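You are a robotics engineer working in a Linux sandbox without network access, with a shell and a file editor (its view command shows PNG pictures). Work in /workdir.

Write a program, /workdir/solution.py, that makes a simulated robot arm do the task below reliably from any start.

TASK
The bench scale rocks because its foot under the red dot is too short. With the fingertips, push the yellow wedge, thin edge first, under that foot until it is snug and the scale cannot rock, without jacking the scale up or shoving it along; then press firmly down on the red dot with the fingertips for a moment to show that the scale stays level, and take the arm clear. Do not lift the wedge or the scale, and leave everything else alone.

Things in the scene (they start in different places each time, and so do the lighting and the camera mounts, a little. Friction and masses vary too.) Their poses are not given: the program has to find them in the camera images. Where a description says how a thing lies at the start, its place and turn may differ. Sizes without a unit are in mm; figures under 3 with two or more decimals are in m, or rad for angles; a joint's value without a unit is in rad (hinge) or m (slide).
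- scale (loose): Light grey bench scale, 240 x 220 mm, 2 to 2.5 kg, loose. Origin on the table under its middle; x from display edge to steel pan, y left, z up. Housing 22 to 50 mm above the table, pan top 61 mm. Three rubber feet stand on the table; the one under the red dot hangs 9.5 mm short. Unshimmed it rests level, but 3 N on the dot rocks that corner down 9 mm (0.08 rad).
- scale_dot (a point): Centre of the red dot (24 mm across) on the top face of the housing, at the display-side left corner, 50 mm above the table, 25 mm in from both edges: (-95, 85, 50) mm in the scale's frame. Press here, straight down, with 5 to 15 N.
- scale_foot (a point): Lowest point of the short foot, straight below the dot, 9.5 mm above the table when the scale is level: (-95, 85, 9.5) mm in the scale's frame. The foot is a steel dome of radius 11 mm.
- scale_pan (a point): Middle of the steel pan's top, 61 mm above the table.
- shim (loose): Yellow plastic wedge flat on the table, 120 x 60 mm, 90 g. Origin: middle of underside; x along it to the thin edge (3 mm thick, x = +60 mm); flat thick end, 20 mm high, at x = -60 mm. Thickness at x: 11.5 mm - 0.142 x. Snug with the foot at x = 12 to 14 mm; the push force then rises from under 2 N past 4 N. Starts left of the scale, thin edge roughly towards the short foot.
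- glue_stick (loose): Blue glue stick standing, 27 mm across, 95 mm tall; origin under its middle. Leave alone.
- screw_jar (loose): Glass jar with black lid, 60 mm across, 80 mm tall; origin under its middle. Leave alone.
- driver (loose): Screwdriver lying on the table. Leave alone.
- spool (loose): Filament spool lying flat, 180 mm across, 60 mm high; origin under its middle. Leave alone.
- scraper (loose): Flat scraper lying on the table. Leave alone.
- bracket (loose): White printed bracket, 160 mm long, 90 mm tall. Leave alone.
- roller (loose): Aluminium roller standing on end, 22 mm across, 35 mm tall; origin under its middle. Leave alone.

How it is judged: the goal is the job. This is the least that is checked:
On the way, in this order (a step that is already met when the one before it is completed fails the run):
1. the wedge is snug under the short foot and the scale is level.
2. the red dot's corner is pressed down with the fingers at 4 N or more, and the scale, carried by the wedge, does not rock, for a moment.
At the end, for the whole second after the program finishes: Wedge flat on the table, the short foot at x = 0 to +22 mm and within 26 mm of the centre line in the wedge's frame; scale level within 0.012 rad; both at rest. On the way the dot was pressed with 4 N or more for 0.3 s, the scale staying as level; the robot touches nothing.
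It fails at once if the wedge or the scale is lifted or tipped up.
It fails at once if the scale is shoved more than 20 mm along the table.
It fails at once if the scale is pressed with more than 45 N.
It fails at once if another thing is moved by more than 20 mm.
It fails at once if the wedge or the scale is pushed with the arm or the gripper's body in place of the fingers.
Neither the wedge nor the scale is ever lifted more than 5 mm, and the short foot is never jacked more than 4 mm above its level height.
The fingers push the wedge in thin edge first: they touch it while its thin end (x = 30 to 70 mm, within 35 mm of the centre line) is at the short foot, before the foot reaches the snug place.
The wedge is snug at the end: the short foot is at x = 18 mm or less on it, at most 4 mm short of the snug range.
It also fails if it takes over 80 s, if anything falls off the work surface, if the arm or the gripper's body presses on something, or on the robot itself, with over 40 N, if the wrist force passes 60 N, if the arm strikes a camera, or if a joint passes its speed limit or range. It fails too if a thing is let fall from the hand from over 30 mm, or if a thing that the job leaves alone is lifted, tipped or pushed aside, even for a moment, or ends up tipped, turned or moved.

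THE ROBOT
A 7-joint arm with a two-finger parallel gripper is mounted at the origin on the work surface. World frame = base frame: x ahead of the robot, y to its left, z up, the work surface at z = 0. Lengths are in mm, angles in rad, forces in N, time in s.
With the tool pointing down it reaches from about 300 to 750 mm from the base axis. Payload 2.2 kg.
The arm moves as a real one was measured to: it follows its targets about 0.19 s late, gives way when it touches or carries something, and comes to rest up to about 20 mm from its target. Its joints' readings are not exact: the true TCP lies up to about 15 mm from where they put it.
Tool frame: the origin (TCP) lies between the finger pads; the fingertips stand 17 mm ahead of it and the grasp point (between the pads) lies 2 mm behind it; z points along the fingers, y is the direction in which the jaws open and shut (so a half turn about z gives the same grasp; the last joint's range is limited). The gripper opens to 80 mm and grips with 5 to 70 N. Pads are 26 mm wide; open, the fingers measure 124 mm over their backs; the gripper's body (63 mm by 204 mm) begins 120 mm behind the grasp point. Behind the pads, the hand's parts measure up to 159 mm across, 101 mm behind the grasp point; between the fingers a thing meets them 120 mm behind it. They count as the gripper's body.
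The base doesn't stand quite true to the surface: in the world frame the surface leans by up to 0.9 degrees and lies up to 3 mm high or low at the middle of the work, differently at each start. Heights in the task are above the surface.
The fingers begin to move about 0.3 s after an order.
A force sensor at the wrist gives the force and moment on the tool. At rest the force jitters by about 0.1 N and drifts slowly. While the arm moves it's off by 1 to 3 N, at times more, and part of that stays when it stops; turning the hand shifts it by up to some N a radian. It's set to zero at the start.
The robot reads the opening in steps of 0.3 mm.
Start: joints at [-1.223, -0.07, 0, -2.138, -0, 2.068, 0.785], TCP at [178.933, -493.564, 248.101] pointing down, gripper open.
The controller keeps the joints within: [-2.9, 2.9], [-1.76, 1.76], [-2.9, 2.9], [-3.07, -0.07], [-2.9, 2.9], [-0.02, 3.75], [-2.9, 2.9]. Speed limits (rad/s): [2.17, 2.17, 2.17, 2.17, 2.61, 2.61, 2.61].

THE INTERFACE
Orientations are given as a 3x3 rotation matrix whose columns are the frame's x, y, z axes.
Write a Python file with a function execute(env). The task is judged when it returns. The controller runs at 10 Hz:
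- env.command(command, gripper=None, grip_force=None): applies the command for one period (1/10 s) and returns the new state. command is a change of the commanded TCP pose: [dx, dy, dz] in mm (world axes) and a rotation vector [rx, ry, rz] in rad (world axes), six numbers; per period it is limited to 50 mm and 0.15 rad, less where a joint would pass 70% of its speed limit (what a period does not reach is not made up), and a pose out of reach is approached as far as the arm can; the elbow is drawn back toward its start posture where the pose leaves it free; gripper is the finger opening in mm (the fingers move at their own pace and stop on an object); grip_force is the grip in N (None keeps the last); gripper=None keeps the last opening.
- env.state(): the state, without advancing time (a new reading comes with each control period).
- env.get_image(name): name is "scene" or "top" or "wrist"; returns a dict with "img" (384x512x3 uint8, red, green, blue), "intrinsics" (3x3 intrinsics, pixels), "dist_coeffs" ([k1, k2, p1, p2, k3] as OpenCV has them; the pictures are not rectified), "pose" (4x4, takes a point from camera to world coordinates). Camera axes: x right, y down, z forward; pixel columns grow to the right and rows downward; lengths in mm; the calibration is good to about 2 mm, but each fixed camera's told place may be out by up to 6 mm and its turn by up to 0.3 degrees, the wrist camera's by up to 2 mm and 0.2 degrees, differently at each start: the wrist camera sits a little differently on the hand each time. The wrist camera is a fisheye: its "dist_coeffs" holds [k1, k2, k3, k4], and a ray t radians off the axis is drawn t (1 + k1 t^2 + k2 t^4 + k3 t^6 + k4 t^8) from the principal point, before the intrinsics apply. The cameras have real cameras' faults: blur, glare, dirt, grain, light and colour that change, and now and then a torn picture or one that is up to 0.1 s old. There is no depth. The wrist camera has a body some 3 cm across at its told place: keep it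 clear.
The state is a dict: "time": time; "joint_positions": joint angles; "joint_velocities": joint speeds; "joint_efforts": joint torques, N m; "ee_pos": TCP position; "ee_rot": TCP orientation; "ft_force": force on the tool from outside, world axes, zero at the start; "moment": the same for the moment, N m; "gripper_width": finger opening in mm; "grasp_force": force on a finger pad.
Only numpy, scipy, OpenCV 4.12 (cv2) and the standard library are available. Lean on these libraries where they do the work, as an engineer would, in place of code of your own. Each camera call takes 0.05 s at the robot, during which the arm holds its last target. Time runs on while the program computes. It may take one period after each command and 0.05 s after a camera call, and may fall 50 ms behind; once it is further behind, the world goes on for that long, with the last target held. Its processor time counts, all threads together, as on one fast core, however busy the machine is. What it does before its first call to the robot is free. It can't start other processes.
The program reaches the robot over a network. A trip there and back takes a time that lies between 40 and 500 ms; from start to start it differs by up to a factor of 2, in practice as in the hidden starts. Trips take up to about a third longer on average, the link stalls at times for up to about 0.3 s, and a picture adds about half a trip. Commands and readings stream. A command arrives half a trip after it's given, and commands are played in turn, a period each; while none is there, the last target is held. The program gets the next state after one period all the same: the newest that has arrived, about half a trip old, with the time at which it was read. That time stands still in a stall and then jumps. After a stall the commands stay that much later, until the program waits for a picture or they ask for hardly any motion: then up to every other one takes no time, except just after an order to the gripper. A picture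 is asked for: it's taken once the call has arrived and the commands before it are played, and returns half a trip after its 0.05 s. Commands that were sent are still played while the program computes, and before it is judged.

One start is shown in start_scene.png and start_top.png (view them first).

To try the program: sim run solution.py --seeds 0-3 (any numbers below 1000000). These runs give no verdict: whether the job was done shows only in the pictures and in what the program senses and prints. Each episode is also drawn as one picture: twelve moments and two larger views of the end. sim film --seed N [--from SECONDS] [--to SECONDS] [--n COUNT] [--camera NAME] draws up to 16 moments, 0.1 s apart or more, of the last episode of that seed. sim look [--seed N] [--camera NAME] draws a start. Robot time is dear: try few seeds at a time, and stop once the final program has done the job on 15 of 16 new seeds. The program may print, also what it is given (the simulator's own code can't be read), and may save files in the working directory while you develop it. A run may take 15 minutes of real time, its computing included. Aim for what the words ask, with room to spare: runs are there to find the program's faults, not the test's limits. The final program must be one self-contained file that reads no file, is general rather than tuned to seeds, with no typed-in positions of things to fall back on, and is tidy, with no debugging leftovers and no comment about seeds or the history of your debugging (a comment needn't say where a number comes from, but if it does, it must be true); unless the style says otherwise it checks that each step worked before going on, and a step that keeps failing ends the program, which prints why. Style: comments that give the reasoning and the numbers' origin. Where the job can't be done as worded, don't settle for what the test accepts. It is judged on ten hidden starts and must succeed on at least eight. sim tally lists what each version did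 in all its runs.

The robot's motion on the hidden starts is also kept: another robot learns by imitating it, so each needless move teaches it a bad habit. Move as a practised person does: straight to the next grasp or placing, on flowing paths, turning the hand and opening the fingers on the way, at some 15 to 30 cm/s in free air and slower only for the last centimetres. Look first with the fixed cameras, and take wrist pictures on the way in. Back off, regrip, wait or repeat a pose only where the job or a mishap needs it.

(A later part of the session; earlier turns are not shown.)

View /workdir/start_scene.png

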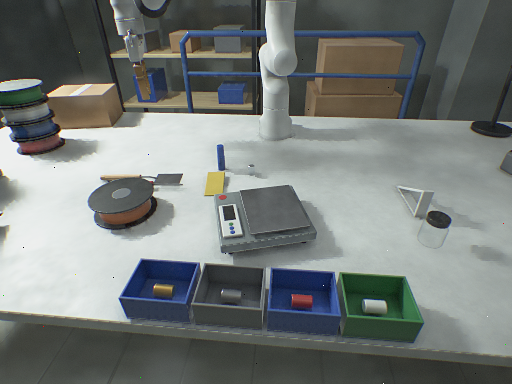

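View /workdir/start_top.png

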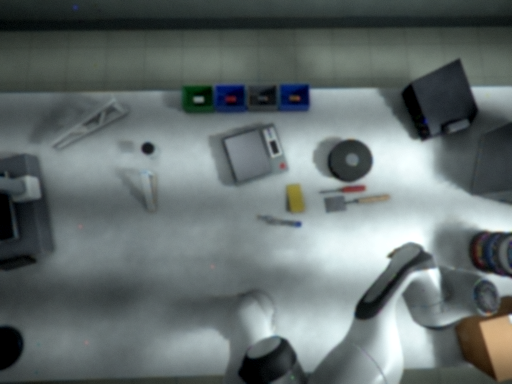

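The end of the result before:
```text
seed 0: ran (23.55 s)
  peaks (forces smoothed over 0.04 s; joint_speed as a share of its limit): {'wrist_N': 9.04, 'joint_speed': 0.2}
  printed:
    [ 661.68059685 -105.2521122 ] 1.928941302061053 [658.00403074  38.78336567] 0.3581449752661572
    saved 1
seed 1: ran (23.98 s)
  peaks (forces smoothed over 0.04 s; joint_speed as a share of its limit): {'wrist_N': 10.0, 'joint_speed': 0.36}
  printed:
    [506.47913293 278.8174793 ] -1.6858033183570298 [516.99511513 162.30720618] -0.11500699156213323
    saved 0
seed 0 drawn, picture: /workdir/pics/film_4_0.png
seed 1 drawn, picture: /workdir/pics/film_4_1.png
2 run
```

```bash
cd /workdir; cat > an1.py <<'E'
import pickle,sys,numpy as np,cv2
from scipy.spatial.transform import Rotation as Rot
np.set_printoptions(precision=1,suppress=True,linewidth=200,floatmode='fixed')
ims=[]
for k in (1,0):
    L,P=pickle.load(open(f'data/e{k}.pkl','rb'))
    pi={p[3] for p in P}
    for i,(p,R,s) in enumerate(L):
        if i in pi: print('pic')
        if k==1 or i%3==0: print(i,'%.2f'%s['time'],p,s['ee_pos']-p,np.degrees(Rot.from_matrix(s['ee_rot']@R.T).as_rotvec()),s['ft_force'],'%.1f'%s['gripper_width'])
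    w=[p[1]['img'][:,:,::-1] for p in P if p[0]=='wrist']
    ims+=w
cv2.imwrite('v.png',np.vstack([np.hstack(ims[i:i+3]) for i in range(0,12,3)]))
E
python3 an1.py
```

View /workdir/v.png

View /workdir/pics/film_4_0.png

```text
pic
0 0.81 [ 180.2 -492.7  247.8] [-1.3 -0.7 -2.1] [ 0.3  0.1 -0.2] [ 0.0 -0.1  0.1] 80.6
1 0.91 [ 184.0 -490.4  247.0] [-5.1 -3.1 -1.3] [ 0.4  0.0 -0.9] [ 0.0 -0.1 -0.0] 80.6
2 1.01 [ 190.1 -486.5  245.7] [-11.2  -7.0   0.0] [ 0.5 -0.0 -2.0] [ 0.0 -0.1 -0.1] 80.6
3 1.11 [ 198.4 -481.3  243.8] [-19.5 -12.2   1.8] [ 0.7 -0.1 -3.5] [ 0.1 -0.1 -0.0] 80.6
4 1.21 [ 208.7 -474.8  241.6] [-29.6 -18.6   4.1] [ 0.9 -0.2 -5.3] [-0.2 -0.1 -0.1] 80.6
5 1.30 [ 220.8 -467.1  238.9] [-40.2 -25.8   6.8] [ 1.2 -0.3 -7.2] [-1.1 -0.4  0.2] 78.4
6 1.41 [ 234.7 -458.4  235.9] [-48.5 -31.8   9.2] [ 1.6 -0.4 -9.0] [-0.8  0.4 -0.2] 69.0
7 1.51 [ 250.1 -448.6  232.5] [-55.3 -36.5  10.7] [  2.1  -0.4 -10.6] [-0.2  0.1 -0.2] 59.0
8 1.61 [ 266.9 -438.0  228.9] [-60.8 -40.6  11.6] [  2.6  -0.4 -12.0] [-0.6  0.7  0.3] 49.0
9 1.71 [ 284.9 -426.6  224.9] [-65.5 -44.9  12.1] [  3.0  -0.5 -13.2] [-0.4  0.1 -0.1] 39.1
10 1.81 [ 304.0 -414.5  220.7] [-70.0 -49.1  12.3] [  3.2  -0.5 -14.3] [-1.1  0.2 -0.5] 29.1
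11 1.90 [ 324.1 -401.9  216.4] [-75.5 -53.5  12.8] [  3.4  -0.5 -15.4] [-0.6 -0.5 -0.1] 19.9
12 2.01 [ 344.9 -388.7  211.8] [-77.8 -55.4  13.0] [  3.5  -0.5 -16.0] [-1.0 -0.5 -0.1] 9.1
13 2.11 [ 366.4 -375.2  207.1] [-81.1 -57.3  13.8] [  3.5  -0.4 -16.7] [-1.3  0.1 -0.2] 1.4
14 2.20 [ 388.3 -361.3  202.3] [-85.8 -59.4  15.3] [  3.6  -0.5 -17.6] [-2.5 -0.3 -0.1] 0.6
15 2.31 [ 410.5 -347.3  197.4] [-87.3 -58.4  16.8] [  3.5  -0.5 -17.7] [-1.6  0.4  0.7] 0.6
16 2.41 [ 432.9 -333.1  192.6] [-90.4 -57.8  19.1] [  3.3  -0.5 -18.1] [-1.5 -0.2 -0.5] 0.6
17 2.51 [ 455.3 -319.0  187.7] [-93.0 -57.1  21.3] [  3.1  -0.5 -18.3] [-3.0 -0.8 -0.7] 0.6
18 2.61 [ 477.5 -304.9  182.8] [-95.1 -56.1  22.2] [  2.9  -0.6 -18.4] [-2.5 -0.7 -0.2] 0.6
19 2.71 [ 499.5 -291.1  178.0] [-97.4 -54.5  21.2] [  2.8  -0.6 -18.4] [-2.7  0.2 -1.1] 0.6
20 2.81 [ 520.9 -277.5  173.3] [-99.5 -52.5  19.7] [  2.6  -0.5 -18.2] [-2.8 -0.5 -1.0] 0.6
21 2.91 [ 541.8 -264.4  168.7] [-100.1  -51.0   19.1] [  2.5  -0.5 -17.9] [-2.7 -1.1 -0.7] 0.6
22 3.01 [ 561.8 -251.7  164.4] [-99.2 -49.6  19.0] [  2.3  -0.4 -17.6] [-4.5 -1.9 -0.3] 0.6
23 3.10 [ 580.9 -239.6  160.2] [-99.1 -49.3  19.3] [  2.2  -0.4 -17.4] [-2.8 -0.1 -0.0] 0.6
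24 3.21 [ 599.0 -228.2  156.2] [-94.6 -46.4  18.4] [  2.1  -0.4 -16.4] [-3.9 -1.8 -0.4] 0.6
25 3.31 [ 615.8 -217.6  152.6] [-91.1 -44.2  17.6] [  2.0  -0.3 -15.7] [-3.0 -2.2 -0.7] 0.6
26 3.40 [ 631.2 -207.9  149.2] [-88.2 -42.6  16.9] [  1.9  -0.3 -15.1] [-4.5 -1.9  0.0] 0.6
27 3.50 [ 645.0 -199.1  146.2] [-82.4 -39.4  15.4] [  1.8  -0.4 -14.1] [-3.4 -1.3 -1.1] 0.6
28 3.61 [ 657.2 -191.5  143.5] [-73.8 -34.4  13.3] [  1.7  -0.5 -12.7] [-4.2 -1.6 -2.0] 0.6
29 3.71 [ 667.5 -185.0  141.3] [-65.9 -29.6  11.4] [  1.7  -0.6 -11.4] [-4.1 -2.8 -0.5] 0.6
30 3.81 [ 675.8 -179.7  139.4] [-57.0 -24.1   9.2] [ 1.7 -0.8 -9.9] [-3.7 -2.4 -1.0] 0.6
31 3.90 [ 681.9 -175.9  138.1] [-48.8 -19.6   7.2] [ 1.7 -1.0 -8.6] [-4.0 -2.6 -1.3] 0.6
32 4.00 [ 685.6 -173.5  137.3] [-38.6 -14.2   4.5] [ 1.6 -1.2 -7.0] [-4.8 -1.9 -0.7] 0.6
33 4.11 [ 686.9 -172.7  137.0] [-27.0  -8.0   1.5] [ 1.4 -1.3 -5.1] [-3.8 -2.8 -0.4] 0.6
pic
34 4.62 [ 686.9 -172.7  137.0] [-0.6  3.0 -5.4] [ 0.5 -1.0 -0.8] [-4.5 -3.1 -0.5] 0.6
35 4.72 [ 686.9 -172.7  137.0] [-0.3  2.4 -5.1] [ 0.5 -1.0 -0.8] [-4.6 -3.0 -0.5] 0.6
36 4.83 [ 686.9 -172.7  137.0] [-0.2  1.9 -4.8] [ 0.5 -1.0 -0.8] [-4.7 -3.1 -0.7] 0.6
37 4.92 [ 686.9 -172.7  137.0] [-0.2  1.5 -4.7] [ 0.4 -1.0 -0.8] [-4.5 -2.9 -0.5] 0.6
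38 5.02 [ 686.9 -172.7  137.0] [-0.3  0.5 -4.8] [ 0.2 -1.0 -0.7] [-4.6 -3.2 -0.7] 0.6
39 5.12 [ 686.9 -172.7  137.0] [-0.5 -0.8 -5.0] [-0.1 -0.9 -0.7] [-5.0 -3.2 -0.8] 0.6
40 5.22 [ 686.9 -172.7  137.0] [-0.6 -1.2 -5.2] [-0.2 -0.8 -0.7] [-4.6 -3.3 -0.4] 0.6
41 5.32 [ 686.9 -172.7  137.0] [-0.6 -1.2 -5.4] [-0.3 -0.7 -0.6] [-4.6 -3.2 -0.6] 0.6
pic
42 5.83 [ 686.9 -172.7  135.1] [-0.6 -1.1 -4.1] [-0.3 -0.5 -0.6] [-4.6 -3.1 -0.6] 0.6
43 5.93 [ 686.9 -172.7  130.0] [-0.5 -1.0  1.1] [-0.3 -0.5 -0.6] [-4.4 -3.0 -0.6] 0.6
44 6.04 [ 686.9 -172.7  122.5] [-0.5 -1.1  8.6] [-0.3 -0.5 -0.6] [-4.5 -3.1 -0.6] 0.6
45 6.13 [ 686.9 -172.7  113.4] [-0.6 -1.2 17.7] [-0.3 -0.5 -0.7] [-4.6 -3.1 -0.6] 0.6
46 6.24 [ 686.9 -172.7  103.5] [-0.9 -1.5 27.2] [-0.3 -0.4 -0.7] [-4.6 -3.1 -0.4] 0.6
47 6.34 [ 686.9 -172.7   93.6] [-1.7 -1.8 35.0] [-0.4 -0.2 -0.8] [-4.5 -3.0  0.0] 0.6
48 6.44 [ 686.9 -172.7   84.5] [-3.3 -1.7 39.0] [-0.4  0.2 -0.8] [-4.7 -3.0 -0.3] 0.6
49 6.54 [ 686.9 -172.7   77.0] [-4.5 -1.4 38.7] [-0.4  0.6 -0.8] [-5.1 -3.4 -0.1] 0.6
50 6.63 [ 686.9 -172.7   71.9] [-4.2 -1.4 35.1] [-0.4  0.8 -0.7] [-4.7 -2.9 -0.2] 0.6
51 6.74 [ 686.9 -172.7   70.0] [-3.5 -1.5 25.5] [-0.3  0.8 -0.6] [-4.7 -3.1 -0.2] 0.6
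52 6.84 [ 686.9 -172.7   70.0] [-3.0 -1.7 15.1] [-0.3  0.9 -0.5] [-4.3 -3.2 -0.5] 0.6
53 6.94 [ 686.9 -172.7   70.0] [-2.8 -1.9  6.1] [-0.3  0.9 -0.5] [-4.6 -3.0 -0.5] 0.6
54 7.04 [ 686.9 -172.7   70.0] [-2.7 -1.9 -0.4] [-0.3  1.0 -0.5] [-4.6 -3.3 -0.7] 0.6
55 7.14 [ 686.9 -172.7   70.0] [-2.8 -1.9 -3.8] [-0.3  1.0 -0.5] [-4.6 -2.7 -0.4] 0.6
56 7.24 [ 686.9 -172.7   70.0] [-2.7 -1.8 -4.5] [-0.3  1.0 -0.6] [-4.3 -2.8 -0.5] 0.6
57 7.33 [ 686.9 -172.7   70.0] [-2.5 -1.6 -4.4] [-0.3  0.9 -0.7] [-4.4 -3.0 -0.4] 0.6
58 7.44 [ 686.9 -172.7   70.0] [-2.4 -1.5 -4.4] [-0.3  0.9 -0.8] [-4.4 -3.0 -0.6] 0.6
59 7.54 [ 686.9 -172.7   70.0] [-2.3 -1.4 -4.4] [-0.3  0.9 -0.9] [-4.2 -2.8 -0.5] 0.6
pic
60 8.06 [ 685.5 -168.9   70.0] [-0.8 -5.2 -4.4] [-1.3  0.4 -2.0] [-4.1 -2.9 -0.6] 0.6
61 8.15 [ 684.1 -165.2   70.0] [ 0.6 -8.9 -4.4] [-2.4 -0.1 -3.2] [-4.1 -2.8 -0.4] 0.6
62 8.25 [ 682.7 -161.4   70.0] [  2.0 -12.7  -4.4] [-3.4 -0.6 -4.3] [-4.2 -3.0 -0.3] 0.6
63 8.35 [ 681.3 -157.7   70.0] [  3.4 -16.0  -4.5] [-4.3 -1.1 -5.3] [-4.5 -3.5 -0.1] 0.6
64 8.45 [ 679.9 -154.0   70.0] [  4.9 -17.6  -4.9] [-4.8 -1.5 -5.6] [-4.8 -3.1 -0.1] 0.6
65 8.56 [ 678.5 -150.2   70.0] [  6.4 -18.4  -5.4] [-5.1 -1.8 -5.6] [-4.6 -3.2 -0.3] 0.6
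66 8.66 [ 677.1 -146.5   70.0] [  8.0 -19.0  -5.9] [-5.3 -2.2 -5.6] [-4.7 -4.0 -0.7] 0.6
67 8.76 [ 675.7 -142.7   70.0] [  9.7 -19.0  -6.3] [-5.4 -2.6 -5.6] [-3.6 -3.1 -0.3] 0.6
68 8.86 [ 674.3 -139.0   70.0] [ 10.0 -18.9  -7.3] [-5.5 -2.8 -5.6] [-4.7 -3.4 -0.7] 0.6
69 8.96 [ 672.9 -135.2   70.0] [  9.3 -19.0  -8.4] [-5.5 -2.8 -5.6] [-4.9 -4.1 -0.3] 0.6
70 9.06 [ 672.9 -135.2   70.0] [  7.0 -15.4  -9.1] [-4.5 -2.3 -4.5] [-5.3 -3.8 -0.3] 0.6
71 9.16 [ 672.9 -135.2   70.0] [  5.0 -11.8  -9.0] [-3.5 -1.7 -3.3] [-4.3 -3.4 -0.2] 0.6
72 9.26 [ 672.9 -135.2   70.0] [ 3.2 -8.0 -8.5] [-2.5 -1.2 -2.2] [-4.5 -3.7  0.1] 0.6
73 9.36 [ 672.9 -135.2   70.0] [ 2.0 -5.0 -7.7] [-1.7 -0.8 -1.3] [-4.3 -3.2 -0.3] 0.6
74 9.46 [ 672.9 -135.2   70.0] [ 1.8 -4.1 -7.2] [-1.3 -0.7 -0.9] [-4.7 -4.0 -0.1] 0.6
75 9.56 [ 672.9 -135.2   70.0] [ 1.9 -3.6 -7.1] [-1.2 -0.7 -0.8] [-4.5 -3.9 -0.3] 0.6
76 9.65 [ 672.9 -135.2   70.0] [ 1.9 -3.2 -7.1] [-1.1 -0.7 -0.7] [-4.6 -4.2 -0.2] 0.6
77 9.76 [ 672.9 -135.2   70.0] [ 1.9 -2.8 -7.1] [-1.0 -0.7 -0.7] [-4.6 -4.1 -0.2] 0.6
pic
78 10.28 [ 672.5 -134.3   70.0] [ 2.4 -2.4 -7.2] [-0.7 -0.7 -0.6] [-4.5 -4.0  0.0] 0.6
79 10.38 [ 672.2 -133.3   70.0] [ 2.8 -3.4 -7.2] [-0.7 -0.7 -0.6] [-4.5 -3.9  0.1] 0.6
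80 10.47 [ 671.8 -132.4   70.0] [ 3.1 -4.3 -7.2] [-0.7 -0.7 -0.6] [-4.5 -4.0  0.1] 0.6
81 10.57 [ 671.5 -131.5   70.0] [ 3.5 -5.1 -7.2] [-0.6 -0.7 -0.7] [-4.6 -4.0  0.0] 0.6
82 10.68 [ 671.1 -130.5   70.0] [ 3.9 -5.9 -7.2] [-0.6 -0.7 -0.7] [-4.5 -3.9  0.1] 0.6
83 10.78 [ 670.8 -129.6   70.0] [ 4.3 -6.4 -7.2] [-0.5 -0.7 -0.7] [-4.7 -4.0  0.1] 0.6
84 10.88 [ 670.4 -128.7   70.0] [ 4.8 -6.4 -7.2] [-0.5 -0.8 -0.7] [-4.7 -3.8  0.1] 0.6
85 10.97 [ 670.1 -127.7   70.0] [ 5.4 -6.3 -7.2] [-0.4 -0.8 -0.7] [-4.5 -3.9 -0.2] 0.6
86 11.07 [ 669.7 -126.8   70.0] [ 5.9 -6.2 -7.3] [-0.4 -0.7 -0.6] [-4.7 -3.7 -0.5] 0.6
87 11.17 [ 669.4 -125.9   70.0] [ 6.4 -6.3 -7.3] [-0.4 -0.7 -0.6] [-5.0 -3.7 -0.5] 0.6
88 11.28 [ 669.0 -124.9   70.0] [ 6.9 -6.2 -7.4] [-0.4 -0.7 -0.6] [-5.1 -3.8 -0.4] 0.6
89 11.37 [ 668.7 -124.0   70.0] [ 7.4 -6.4 -7.4] [-0.4 -0.7 -0.6] [-5.1 -3.9 -0.3] 0.6
90 11.47 [ 668.3 -123.0   70.0] [ 7.9 -6.5 -7.4] [-0.4 -0.7 -0.6] [-4.9 -3.8 -0.6] 0.6
91 11.57 [ 668.0 -122.1   70.0] [ 8.4 -6.5 -7.5] [-0.4 -0.7 -0.5] [-4.7 -3.7 -0.2] 0.6
92 11.68 [ 667.6 -121.2   70.0] [ 8.8 -6.6 -7.5] [-0.4 -0.7 -0.5] [-4.8 -4.0 -0.1] 0.6
93 11.78 [ 667.3 -120.2   70.0] [ 9.3 -6.7 -7.6] [-0.4 -0.7 -0.5] [-4.5 -3.8 -0.1] 0.6
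94 11.88 [ 666.9 -119.3   70.0] [ 9.8 -6.8 -7.6] [-0.4 -0.7 -0.5] [-4.6 -3.9 -0.4] 0.6
95 11.97 [ 666.6 -118.4   70.0] [10.3 -6.8 -7.6] [-0.4 -0.7 -0.4] [-4.2 -4.0 -0.5] 0.6
96 12.07 [ 666.2 -117.4   70.0] [10.8 -6.9 -7.7] [-0.4 -0.7 -0.4] [-4.4 -3.7 -0.4] 0.6
97 12.18 [ 665.9 -116.5   70.0] [11.1 -7.0 -7.8] [-0.4 -0.7 -0.4] [-4.4 -3.9 -0.4] 0.6
98 12.27 [ 665.9 -116.5   70.0] [11.0 -6.1 -8.1] [-0.4 -0.7 -0.3] [-4.8 -3.7 -0.3] 0.6
99 12.37 [ 665.9 -116.5   70.0] [10.8 -5.2 -8.5] [-0.4 -0.6 -0.3] [-4.7 -3.5 -0.1] 0.6
100 12.47 [ 665.9 -116.5   70.0] [10.5 -4.3 -8.8] [-0.4 -0.6 -0.3] [-4.8 -3.4 -0.0] 0.6
101 12.57 [ 665.9 -116.5   70.0] [10.3 -3.4 -9.2] [-0.3 -0.5 -0.2] [-4.4 -3.4 -0.1] 0.6
102 12.68 [ 665.9 -116.5   70.0] [10.2 -2.9 -9.4] [-0.3 -0.5 -0.2] [-4.5 -3.6 -0.2] 0.6
103 12.78 [ 665.9 -116.5   70.0] [10.2 -2.9 -9.4] [-0.4 -0.5 -0.2] [-4.5 -3.5 -0.2] 0.6
104 12.88 [ 665.9 -116.5   70.0] [10.1 -3.0 -9.4] [-0.4 -0.5 -0.3] [-4.5 -3.6 -0.1] 0.6
105 12.97 [ 665.9 -116.5   70.0] [10.1 -3.2 -9.5] [-0.4 -0.5 -0.3] [-4.3 -3.7 -0.1] 0.6
106 13.07 [ 666.5 -118.1   69.8] [ 9.5 -1.6 -9.3] [-0.4 -0.5 -0.1] [-4.3 -3.7 -0.2] 0.6
107 13.17 [ 668.2 -122.6   69.3] [ 7.8  2.9 -8.7] [-0.4 -0.5  0.5] [-4.4 -3.6  0.0] 0.6
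108 13.28 [ 670.7 -129.4   68.4] [ 5.3  9.7 -7.9] [-0.4 -0.5  1.4] [-4.4 -3.8 -0.2] 0.6
109 13.38 [ 673.9 -137.9   67.4] [ 2.1 18.1 -6.9] [-0.4 -0.5  2.6] [-4.4 -3.5 -0.1] 0.6
110 13.47 [ 677.5 -147.5   66.2] [-1.7 26.7 -5.8] [-0.4 -0.4  3.7] [-4.9 -3.2  0.0] 0.6
111 13.57 [ 681.3 -157.7   65.0] [-6.2 33.7 -4.6] [-0.4 -0.4  4.8] [-4.5 -3.5 -0.3] 0.6
112 13.67 [ 685.1 -167.9   63.8] [-10.9  39.0  -3.4] [-0.5 -0.4  5.7] [-4.5 -3.2 -0.3] 0.6
113 13.78 [ 688.7 -177.5   62.6] [-14.9  40.6  -1.3] [-0.7 -0.5  6.2] [-4.9 -3.4  0.3] 0.6
114 13.87 [ 691.9 -186.0   61.6] [-17.2  41.1   1.1] [-0.7 -0.5  6.5] [-5.5 -3.1  0.2] 0.6
115 13.97 [ 694.4 -192.8   60.7] [-17.4  37.2   2.8] [-0.7 -0.6  6.4] [-5.6 -3.2  1.5] 0.6
116 14.07 [ 696.1 -197.3   60.2] [-16.5  32.1   2.9] [-0.7 -0.6  5.9] [-4.6 -2.9  0.5] 0.6
117 14.18 [ 696.7 -198.9   60.0] [-13.7  22.6   1.5] [-0.7 -0.6  4.7] [-4.8 -3.0  0.2] 0.6
118 14.27 [ 696.7 -198.9   60.0] [-10.7  14.3  -0.2] [-0.7 -0.6  3.6] [-4.8 -4.0 -0.4] 0.6
119 14.37 [ 696.7 -198.9   60.0] [-7.7  6.8 -2.0] [-0.7 -0.5  2.6] [-4.6 -3.4 -0.2] 0.6
120 14.47 [ 696.7 -198.9   60.0] [-5.0  1.5 -3.4] [-0.7 -0.6  1.9] [-4.3 -3.5  0.1] 0.6
121 14.57 [ 696.7 -198.9   60.0] [-2.8 -1.5 -4.5] [-0.7 -0.6  1.5] [-4.6 -3.6 -0.2] 0.6
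122 14.68 [ 696.7 -198.9   60.0] [-1.6 -2.1 -4.9] [-0.7 -0.6  1.3] [-4.4 -2.8 -0.5] 0.6
123 14.78 [ 696.7 -198.9   60.0] [-1.0 -2.3 -4.9] [-0.7 -0.6  1.3] [-4.4 -2.8 -0.3] 0.6
124 14.88 [ 696.7 -198.9   60.0] [-0.8 -2.3 -4.6] [-0.7 -0.6  1.2] [-4.5 -3.0 -0.3] 0.6
125 14.97 [ 696.7 -198.9   60.0] [-0.7 -2.3 -4.4] [-0.7 -0.6  1.2] [-4.6 -2.9 -0.1] 0.6
pic
126 15.49 [ 696.7 -198.9   58.5] [-0.6 -2.4 -2.8] [-0.7 -0.6  1.2] [-4.7 -3.2 -0.3] 0.6
127 15.58 [ 696.7 -198.9   57.0] [-0.6 -2.3 -1.3] [-0.7 -0.6  1.2] [-4.6 -3.2 -0.2] 0.6
128 15.68 [ 696.7 -198.9   55.5] [-0.6 -2.4  0.2] [-0.7 -0.6  1.2] [-4.4 -3.2 -0.2] 0.6
129 15.78 [ 696.7 -198.9   54.0] [-0.6 -2.4  1.7] [-0.7 -0.6  1.2] [-4.4 -3.1 -0.2] 0.6
130 15.89 [ 696.7 -198.9   52.5] [-0.9 -2.3  2.6] [-0.7 -0.6  1.2] [-4.6 -3.0 -0.1] 0.6
131 15.99 [ 696.7 -198.9   50.9] [-1.3 -2.2  2.9] [-0.7 -0.5  1.2] [-4.8 -2.8  0.0] 0.6
132 16.09 [ 696.7 -198.9   49.4] [-1.9 -2.0  2.8] [-0.6 -0.4  1.2] [-4.4 -2.8  0.0] 0.6
133 16.19 [ 696.7 -198.9   47.9] [-2.5 -1.9  2.7] [-0.6 -0.2  1.2] [-4.2 -3.1 -0.3] 0.6
134 16.29 [ 696.7 -198.9   46.4] [-3.0 -1.7  2.7] [-0.6 -0.1  1.1] [-4.6 -3.2 -0.0] 0.6
135 16.39 [ 696.7 -198.9   44.9] [-3.4 -1.6  2.8] [-0.5 -0.0  1.1] [-5.0 -3.3  0.0] 0.6
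136 16.49 [ 696.7 -198.9   43.4] [-3.8 -1.5  2.9] [-0.5  0.1  1.1] [-4.4 -3.0 -0.2] 0.6
137 16.59 [ 696.7 -198.9   41.9] [-4.2 -1.4  3.0] [-0.5  0.2  1.1] [-4.6 -3.0 -0.3] 0.6
138 16.68 [ 696.7 -198.9   40.4] [-4.5 -1.3  3.3] [-0.5  0.2  1.1] [-4.9 -2.8 -0.2] 0.6
139 16.78 [ 696.7 -198.9   38.9] [-4.9 -1.2  3.4] [-0.4  0.3  1.1] [-4.7 -3.0 -0.3] 0.6
140 16.89 [ 696.7 -198.9   37.4] [-5.4 -1.1  3.4] [-0.4  0.4  1.1] [-4.1 -3.3  0.0] 0.6
141 16.98 [ 696.7 -198.9   35.8] [-5.7 -1.0  3.6] [-0.4  0.5  1.1] [-4.3 -3.2  0.1] 0.6
142 17.08 [ 696.7 -198.9   34.3] [-6.1 -0.9  3.7] [-0.4  0.6  1.1] [-4.4 -3.1  0.6] 0.6
143 17.19 [ 696.7 -198.9   32.8] [-6.5 -0.8  3.7] [-0.3  0.7  1.1] [-4.5 -3.1 -0.0] 0.6
144 17.29 [ 696.7 -198.9   31.3] [-6.9 -0.6  3.8] [-0.3  0.8  1.1] [-4.6 -3.3 -0.1] 0.6
145 17.39 [ 696.7 -198.9   29.8] [-7.2 -0.4  3.9] [-0.3  0.9  1.1] [-4.4 -3.4 -0.0] 0.6
146 17.49 [ 696.7 -198.9   28.3] [-7.6 -0.2  4.0] [-0.2  1.0  1.1] [-4.6 -3.5 -0.4] 0.6
147 17.59 [ 696.7 -198.9   26.8] [-7.9 -0.1  4.1] [-0.2  1.1  1.1] [-4.8 -3.0 -0.5] 0.6
148 17.69 [ 696.7 -198.9   25.3] [-8.3  0.1  4.2] [-0.2  1.2  1.1] [-5.0 -3.0 -0.4] 0.6
149 17.79 [ 696.7 -198.9   23.8] [-8.4  0.1  4.3] [-0.1  1.2  1.1] [-4.8 -2.9  0.0] 0.6
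150 17.89 [ 696.7 -198.9   22.3] [-8.4  0.1  4.3] [-0.1  1.2  1.1] [-4.5 -2.5 -0.2] 0.6
151 17.99 [ 696.7 -198.9   20.8] [-8.4  0.2  4.3] [-0.1  1.2  1.1] [-4.6 -2.8  0.2] 0.6
152 18.09 [ 696.7 -198.9   19.2] [-8.4  0.2  4.3] [-0.1  1.2  1.1] [-4.6 -3.0  0.4] 0.6
153 18.18 [ 696.7 -198.9   17.7] [-8.2  0.1  5.3] [-0.1  1.2  1.1] [-5.9 -2.8  2.5] 0.6
154 18.29 [ 696.7 -198.9   16.2] [-8.1  0.1  6.8] [-0.1  1.2  1.1] [-5.2 -2.9  2.3] 0.6
155 18.39 [ 696.7 -198.9   14.7] [-8.1  0.1  8.2] [-0.1  1.2  1.1] [-5.3 -3.1  2.9] 0.6
156 18.49 [ 696.7 -198.9   13.2] [-8.1  0.1  9.6] [-0.1  1.2  1.1] [-5.4 -3.0  3.8] 0.6
157 18.59 [ 696.7 -198.9   11.7] [-8.1  0.1 11.1] [-0.1  1.2  1.1] [-5.7 -2.9  4.7] 0.6
158 18.69 [ 696.7 -198.9   10.2] [-8.1  0.1 12.5] [-0.1  1.2  1.0] [-5.9 -2.9  5.2] 0.6
159 18.79 [ 696.7 -198.9    8.7] [-8.1  0.1 13.9] [-0.1  1.2  1.0] [-6.0 -2.8  6.1] 0.6
160 18.89 [ 696.7 -198.9    8.7] [-8.1  0.1 13.9] [-0.1  1.2  1.0] [-6.2 -2.8  6.9] 0.6
161 18.99 [ 696.7 -198.9    8.7] [-8.1  0.1 13.8] [-0.1  1.2  1.0] [-6.4 -2.9  7.6] 0.6
162 19.09 [ 696.7 -198.9    8.7] [-8.1  0.1 13.7] [-0.1  1.2  1.0] [-6.6 -2.9  8.3] 0.6
163 19.19 [ 696.7 -198.9    8.7] [-8.1  0.1 13.7] [-0.0  1.2  1.0] [-6.7 -2.7  8.6] 0.6
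164 19.29 [ 696.7 -198.9    8.7] [-8.1  0.1 13.7] [-0.0  1.2  1.0] [-6.8 -2.8  8.6] 0.6
165 19.39 [ 696.7 -198.9    8.7] [-8.1  0.1 13.7] [-0.0  1.2  1.0] [-6.7 -2.6  8.7] 0.6
166 19.49 [ 696.7 -198.9    8.7] [-8.1  0.1 13.7] [-0.0  1.2  1.0] [-6.6 -2.8  8.6] 0.6
167 19.59 [ 696.7 -198.9    8.7] [-8.1  0.1 13.7] [-0.0  1.2  1.0] [-6.7 -2.7  8.6] 0.6
pic
168 20.11 [ 696.7 -198.9    9.3] [-8.1  0.1 13.1] [-0.0  1.2  1.0] [-6.6 -2.7  8.7] 0.6
169 20.21 [ 696.7 -198.9   11.1] [-8.1  0.1 11.3] [-0.0  1.2  1.0] [-6.7 -2.6  8.7] 0.6
170 20.30 [ 696.7 -198.9   13.9] [-8.1  0.1  8.5] [-0.0  1.2  1.0] [-6.7 -2.7  8.8] 0.6
171 20.40 [ 696.7 -198.9   17.4] [-8.1  0.1  4.9] [-0.0  1.2  1.0] [-6.8 -2.7  8.6] 0.6
172 20.50 [ 696.7 -198.9   21.6] [-8.1  0.1  0.8] [-0.0  1.2  1.0] [-6.8 -2.6  8.3] 0.6
173 20.61 [ 696.7 -198.9   26.3] [-8.0  0.1 -3.8] [-0.0  1.1  1.0] [-7.2 -2.5  7.7] 0.6
174 20.71 [ 696.7 -198.9   31.2] [-7.9  0.0 -8.6] [-0.0  1.1  1.0] [-7.6 -2.3  6.9] 0.6
175 20.81 [ 696.7 -198.9   36.2] [ -7.8  -0.0 -13.4] [-0.0  1.1  1.0] [-7.7 -2.4  5.4] 0.6
176 20.90 [ 696.7 -198.9   41.1] [ -7.4  -0.1 -18.0] [-0.0  1.1  1.0] [-5.7 -2.9  1.9] 0.6
177 21.01 [ 696.7 -198.9   45.7] [ -6.7  -0.1 -22.0] [-0.0  1.0  1.0] [-4.8 -2.9 -0.3] 0.6
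178 21.10 [ 696.7 -198.9   49.9] [ -5.3  -0.2 -25.0] [-0.1  0.8  1.0] [-4.5 -2.9 -0.1] 0.6
179 21.21 [ 696.7 -198.9   53.5] [ -2.8  -0.8 -26.1] [-0.2  0.5  1.0] [-4.5 -3.1  0.3] 0.6
180 21.31 [ 696.7 -198.9   56.2] [ -0.2  -1.5 -26.2] [-0.3  0.2  1.0] [-5.0 -2.7 -0.5] 0.6
181 21.41 [ 696.7 -198.9   58.0] [  1.9  -2.1 -24.7] [-0.3 -0.1  1.0] [-4.4 -2.4 -0.0] 0.6
182 21.50 [ 696.7 -198.9   58.7] [  3.5  -2.6 -21.8] [-0.4 -0.4  1.0] [-4.5 -2.9 -0.6] 0.6
183 21.61 [ 696.7 -198.9   58.7] [  4.9  -2.9 -17.6] [-0.5 -0.7  1.0] [-4.5 -2.8 -0.4] 0.6
184 21.71 [ 696.7 -198.9   58.7] [  5.4  -3.0 -14.3] [-0.5 -0.8  1.0] [-4.7 -3.0 -0.3] 0.6
185 21.81 [ 696.7 -198.9   58.7] [  5.5  -3.0 -11.8] [-0.5 -0.8  1.0] [-4.3 -2.7 -0.1] 0.6
186 21.90 [ 696.7 -198.9   58.7] [  5.5  -3.0 -10.6] [-0.5 -0.8  1.0] [-4.5 -3.0  0.2] 0.6
187 22.01 [ 696.7 -198.9   58.7] [  5.6  -3.0 -10.3] [-0.5 -0.8  1.0] [-4.6 -2.9 -0.0] 0.6
pic
0 0.85 [ 179.8 -491.4  247.8] [-0.9 -2.1 -2.1] [ 0.2  0.1 -0.2] [-0.1  0.1  0.1] 80.6
3 1.15 [ 191.8 -461.3  243.8] [-12.9 -32.2   1.9] [-0.1  0.4 -2.4] [-0.1  0.1  0.1] 80.6
6 1.44 [ 215.8 -401.0  235.9] [-33.3 -87.2   6.3] [-0.4  1.1 -6.4] [ 0.4 -0.4 -0.3] 71.2
9 1.75 [ 249.0 -317.5  224.9] [ -44.9 -126.9    8.6] [-0.0  2.4 -8.9] [-0.3 -0.2 -0.6] 40.7
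12 2.04 [ 288.7 -217.8  211.8] [ -52.9 -152.7   15.7] [  0.1   3.0 -10.8] [-0.4  0.2  0.3] 11.6
15 2.35 [ 332.0 -108.8  197.4] [ -56.3 -162.2   19.1] [  0.1   3.2 -10.8] [0.7 0.7 0.5] 0.6
18 2.65 [376.3   2.5 182.8] [ -59.5 -163.9   20.9] [ -0.6   3.3 -11.0] [1.2 1.0 0.8] 0.6
21 2.95 [418.8 109.2 168.7] [ -62.6 -159.0   22.3] [ -1.8   2.5 -10.9] [-0.3  0.6  0.2] 0.6
24 3.25 [456.6 204.3 156.2] [ -67.9 -151.1   21.4] [ -3.3   1.0 -10.0] [ 1.2  2.4 -1.0] 0.6
27 3.55 [487.1 280.8 146.2] [ -60.9 -128.1   20.8] [-2.7  0.3 -8.4] [ 0.7  2.4 -0.6] 0.6
30 3.85 [507.4 331.8 139.4] [-46.9 -95.2  15.9] [-2.2  0.4 -5.7] [ 1.7  2.6 -0.7] 0.6
33 4.15 [514.7 350.3 137.0] [-28.5 -47.0   7.7] [-1.1  0.6 -2.2] [1.4 2.5 0.5] 0.6
pic
36 4.90 [514.7 350.3 137.0] [-5.1 -2.1 -3.3] [0.3 0.5 0.7] [1.0 2.3 0.5] 0.6
39 5.20 [514.7 350.3 137.0] [-3.9 -3.3 -4.3] [0.0 0.3 0.6] [1.0 2.5 0.4] 0.6
pic
42 5.94 [514.7 350.3 135.1] [-1.8 -3.3 -5.1] [-0.7  0.1  0.3] [0.7 2.4 0.3] 0.6
45 6.24 [514.7 350.3 113.4] [-1.6 -3.4 16.6] [-0.7  0.1  0.2] [0.6 2.4 0.4] 0.6
48 6.54 [514.7 350.3  84.5] [-2.6 -4.7 40.4] [-1.0  0.5 -0.0] [1.0 2.6 0.5] 0.6
51 6.84 [514.7 350.3  70.0] [-1.9 -3.2 28.8] [-1.0  0.8 -0.3] [ 1.0  2.9 -0.8] 0.6
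54 7.14 [514.7 350.3  70.0] [-1.9 -2.7  1.4] [-1.0  1.0 -0.3] [ 0.9  2.7 -0.1] 0.6
57 7.44 [514.7 350.3  70.0] [-2.2 -2.4 -4.3] [-0.9  1.1 -0.3] [0.8 2.3 0.4] 0.6
pic
60 8.18 [514.3 346.4  70.0] [-2.1  1.8 -6.0] [ 0.2  1.1 -1.4] [1.3 2.2 0.4] 0.6
63 8.48 [512.9 334.4  70.0] [-0.6 13.6 -6.1] [ 3.6  1.0 -4.8] [1.2 2.4 0.4] 0.6
66 8.79 [511.5 322.5  70.0] [ 2.7 19.8 -8.5] [ 5.6  0.1 -6.1] [1.3 2.7 0.0] 0.6
69 9.09 [510.2 310.6  70.0] [  2.5  20.8 -10.8] [ 5.8 -0.1 -6.2] [ 1.0  2.5 -0.2] 0.6
72 9.38 [510.2 310.6  70.0] [  1.5   9.5 -10.8] [ 2.5 -0.1 -2.8] [ 0.4  2.9 -0.1] 0.6
75 9.69 [510.2 310.6  70.0] [  1.0   4.6 -10.7] [ 0.9 -0.1 -1.2] [1.2 3.4 0.3] 0.6
pic
78 10.43 [510.0 309.6  70.0] [  2.2   3.9 -11.0] [ 0.5 -0.4 -0.9] [1.0 3.1 0.3] 0.6
81 10.73 [509.7 306.6  70.0] [  2.7   6.8 -11.0] [ 0.5 -0.4 -0.9] [1.0 3.1 0.1] 0.6
84 11.03 [509.3 303.7  70.0] [  4.5   7.4 -10.9] [ 0.3 -0.5 -0.8] [1.0 3.2 0.2] 0.6
87 11.33 [509.0 300.7  70.0] [  6.5   7.7 -10.6] [ 0.2 -0.6 -0.7] [0.9 3.3 0.1] 0.6
90 11.63 [508.7 297.7  70.0] [  8.4   8.1 -10.3] [ 0.0 -0.7 -0.6] [0.8 3.1 0.1] 0.6
93 11.93 [508.3 294.7  70.0] [ 10.2   8.5 -10.1] [-0.1 -0.7 -0.6] [1.1 2.9 0.1] 0.6
96 12.23 [508.0 291.7  70.0] [ 10.5   8.3 -10.1] [-0.2 -0.7 -0.5] [0.8 3.4 0.2] 0.6
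99 12.53 [507.9 290.7  70.0] [10.0  6.1 -9.9] [-0.3 -0.6 -0.5] [0.8 3.2 0.4] 0.6
102 12.83 [507.9 290.7  70.0] [ 9.4  3.3 -9.7] [-0.3 -0.5 -0.5] [0.8 3.2 0.2] 0.6
105 13.13 [507.9 290.7  70.0] [ 9.1  3.4 -9.6] [-0.3 -0.5 -0.5] [0.9 3.2 0.3] 0.6
108 13.43 [509.4 304.4  68.4] [  7.5 -10.3  -8.1] [-0.4 -0.5  1.3] [0.9 3.2 0.1] 0.6
111 13.73 [512.9 334.4  65.0] [  2.4 -37.7  -4.7] [-0.3 -0.4  5.2] [ 1.1  3.1 -0.0] 0.6
114 14.03 [516.4 364.5  61.6] [ -5.9 -48.6   1.8] [ 0.1 -0.7  7.1] [0.7 2.5 0.2] 0.6
117 14.33 [518.0 378.2  60.0] [ -6.6 -30.5   2.3] [ 0.2 -0.8  5.0] [0.6 2.8 0.5] 0.6
120 14.63 [518.0 378.2  60.0] [-3.0 -6.8 -3.0] [ 0.2 -0.7  2.0] [ 1.1  3.4 -0.0] 0.6
123 14.93 [518.0 378.2  60.0] [-0.1 -2.2 -4.7] [ 0.1 -0.7  1.4] [0.8 3.0 0.0] 0.6
pic
126 15.68 [518.0 378.2  58.5] [ 0.5 -2.7 -2.9] [ 0.1 -0.7  1.3] [0.9 2.5 0.1] 0.6
129 15.97 [518.0 378.2  54.0] [ 0.5 -2.7  1.6] [ 0.1 -0.7  1.3] [0.9 2.5 0.1] 0.6
132 16.27 [518.0 378.2  49.4] [-0.5 -3.4  3.4] [ 0.0 -0.5  1.3] [1.0 3.1 0.1] 0.6
135 16.57 [518.0 378.2  44.9] [-1.9 -4.4  3.3] [-0.2 -0.2  1.3] [1.1 2.9 0.1] 0.6
138 16.88 [518.0 378.2  40.4] [-3.0 -5.1  3.8] [-0.4  0.1  1.2] [ 1.0  2.9 -0.0] 0.6
141 17.18 [518.0 378.2  35.8] [-4.0 -5.9  4.1] [-0.6  0.3  1.2] [1.2 3.1 0.1] 0.6
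144 17.48 [518.0 378.2  31.3] [-5.0 -6.6  4.5] [-0.8  0.6  1.2] [1.3 2.8 0.1] 0.6
147 17.77 [518.0 378.2  26.8] [-5.8 -7.1  4.9] [-0.9  0.8  1.2] [1.0 3.1 0.0] 0.6
150 18.07 [518.0 378.2  22.3] [-5.8 -7.0  4.9] [-0.9  0.9  1.2] [1.1 3.1 0.3] 0.6
153 18.38 [518.0 378.2  17.7] [-5.8 -7.0  4.9] [-0.9  0.9  1.2] [1.1 2.6 0.3] 0.6
156 18.68 [518.0 378.2  13.2] [-5.6 -6.8  7.2] [-0.9  0.8  1.2] [0.1 2.0 2.5] 0.6
159 18.98 [518.0 378.2   8.7] [-5.6 -6.8 11.5] [-0.9  0.9  1.2] [-0.0  1.7  4.9] 0.6
162 19.27 [518.0 378.2   5.7] [-5.6 -6.8 14.3] [-0.9  0.8  1.2] [-0.5  1.2  7.3] 0.6
165 19.57 [518.0 378.2   5.7] [-5.6 -6.8 14.2] [-0.9  0.8  1.2] [-1.0  0.7  9.5] 0.6
168 19.88 [518.0 378.2   5.7] [-5.6 -6.8 14.2] [-0.9  0.9  1.2] [-1.0  0.8  9.6] 0.6
pic
171 20.62 [518.0 378.2   8.1] [-5.6 -6.8 11.7] [-0.9  0.9  1.2] [-1.1  0.7  9.5] 0.6
174 20.93 [518.0 378.2  18.6] [-5.6 -6.8  1.2] [-0.9  0.8  1.2] [-1.1  0.6  9.5] 0.6
177 21.23 [518.0 378.2  33.2] [ -5.4  -6.7 -13.1] [-0.9  0.8  1.2] [-1.9  0.0  7.2] 0.6
180 21.52 [518.0 378.2  46.9] [ -3.4  -5.3 -25.1] [-0.8  0.6  1.2] [ 0.9  2.7 -0.1] 0.6
183 21.82 [518.0 378.2  55.0] [  2.1  -1.4 -26.4] [-0.3 -0.1  1.2] [1.2 2.8 0.2] 0.6
186 22.12 [518.0 378.2  55.7] [  5.1   0.7 -15.1] [ 0.1 -0.6  1.2] [ 1.2  2.8 -0.2] 0.6
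189 22.43 [518.0 378.2  55.7] [  5.2   1.0 -10.2] [ 0.1 -0.7  1.2] [1.1 2.8 0.1] 0.6
```

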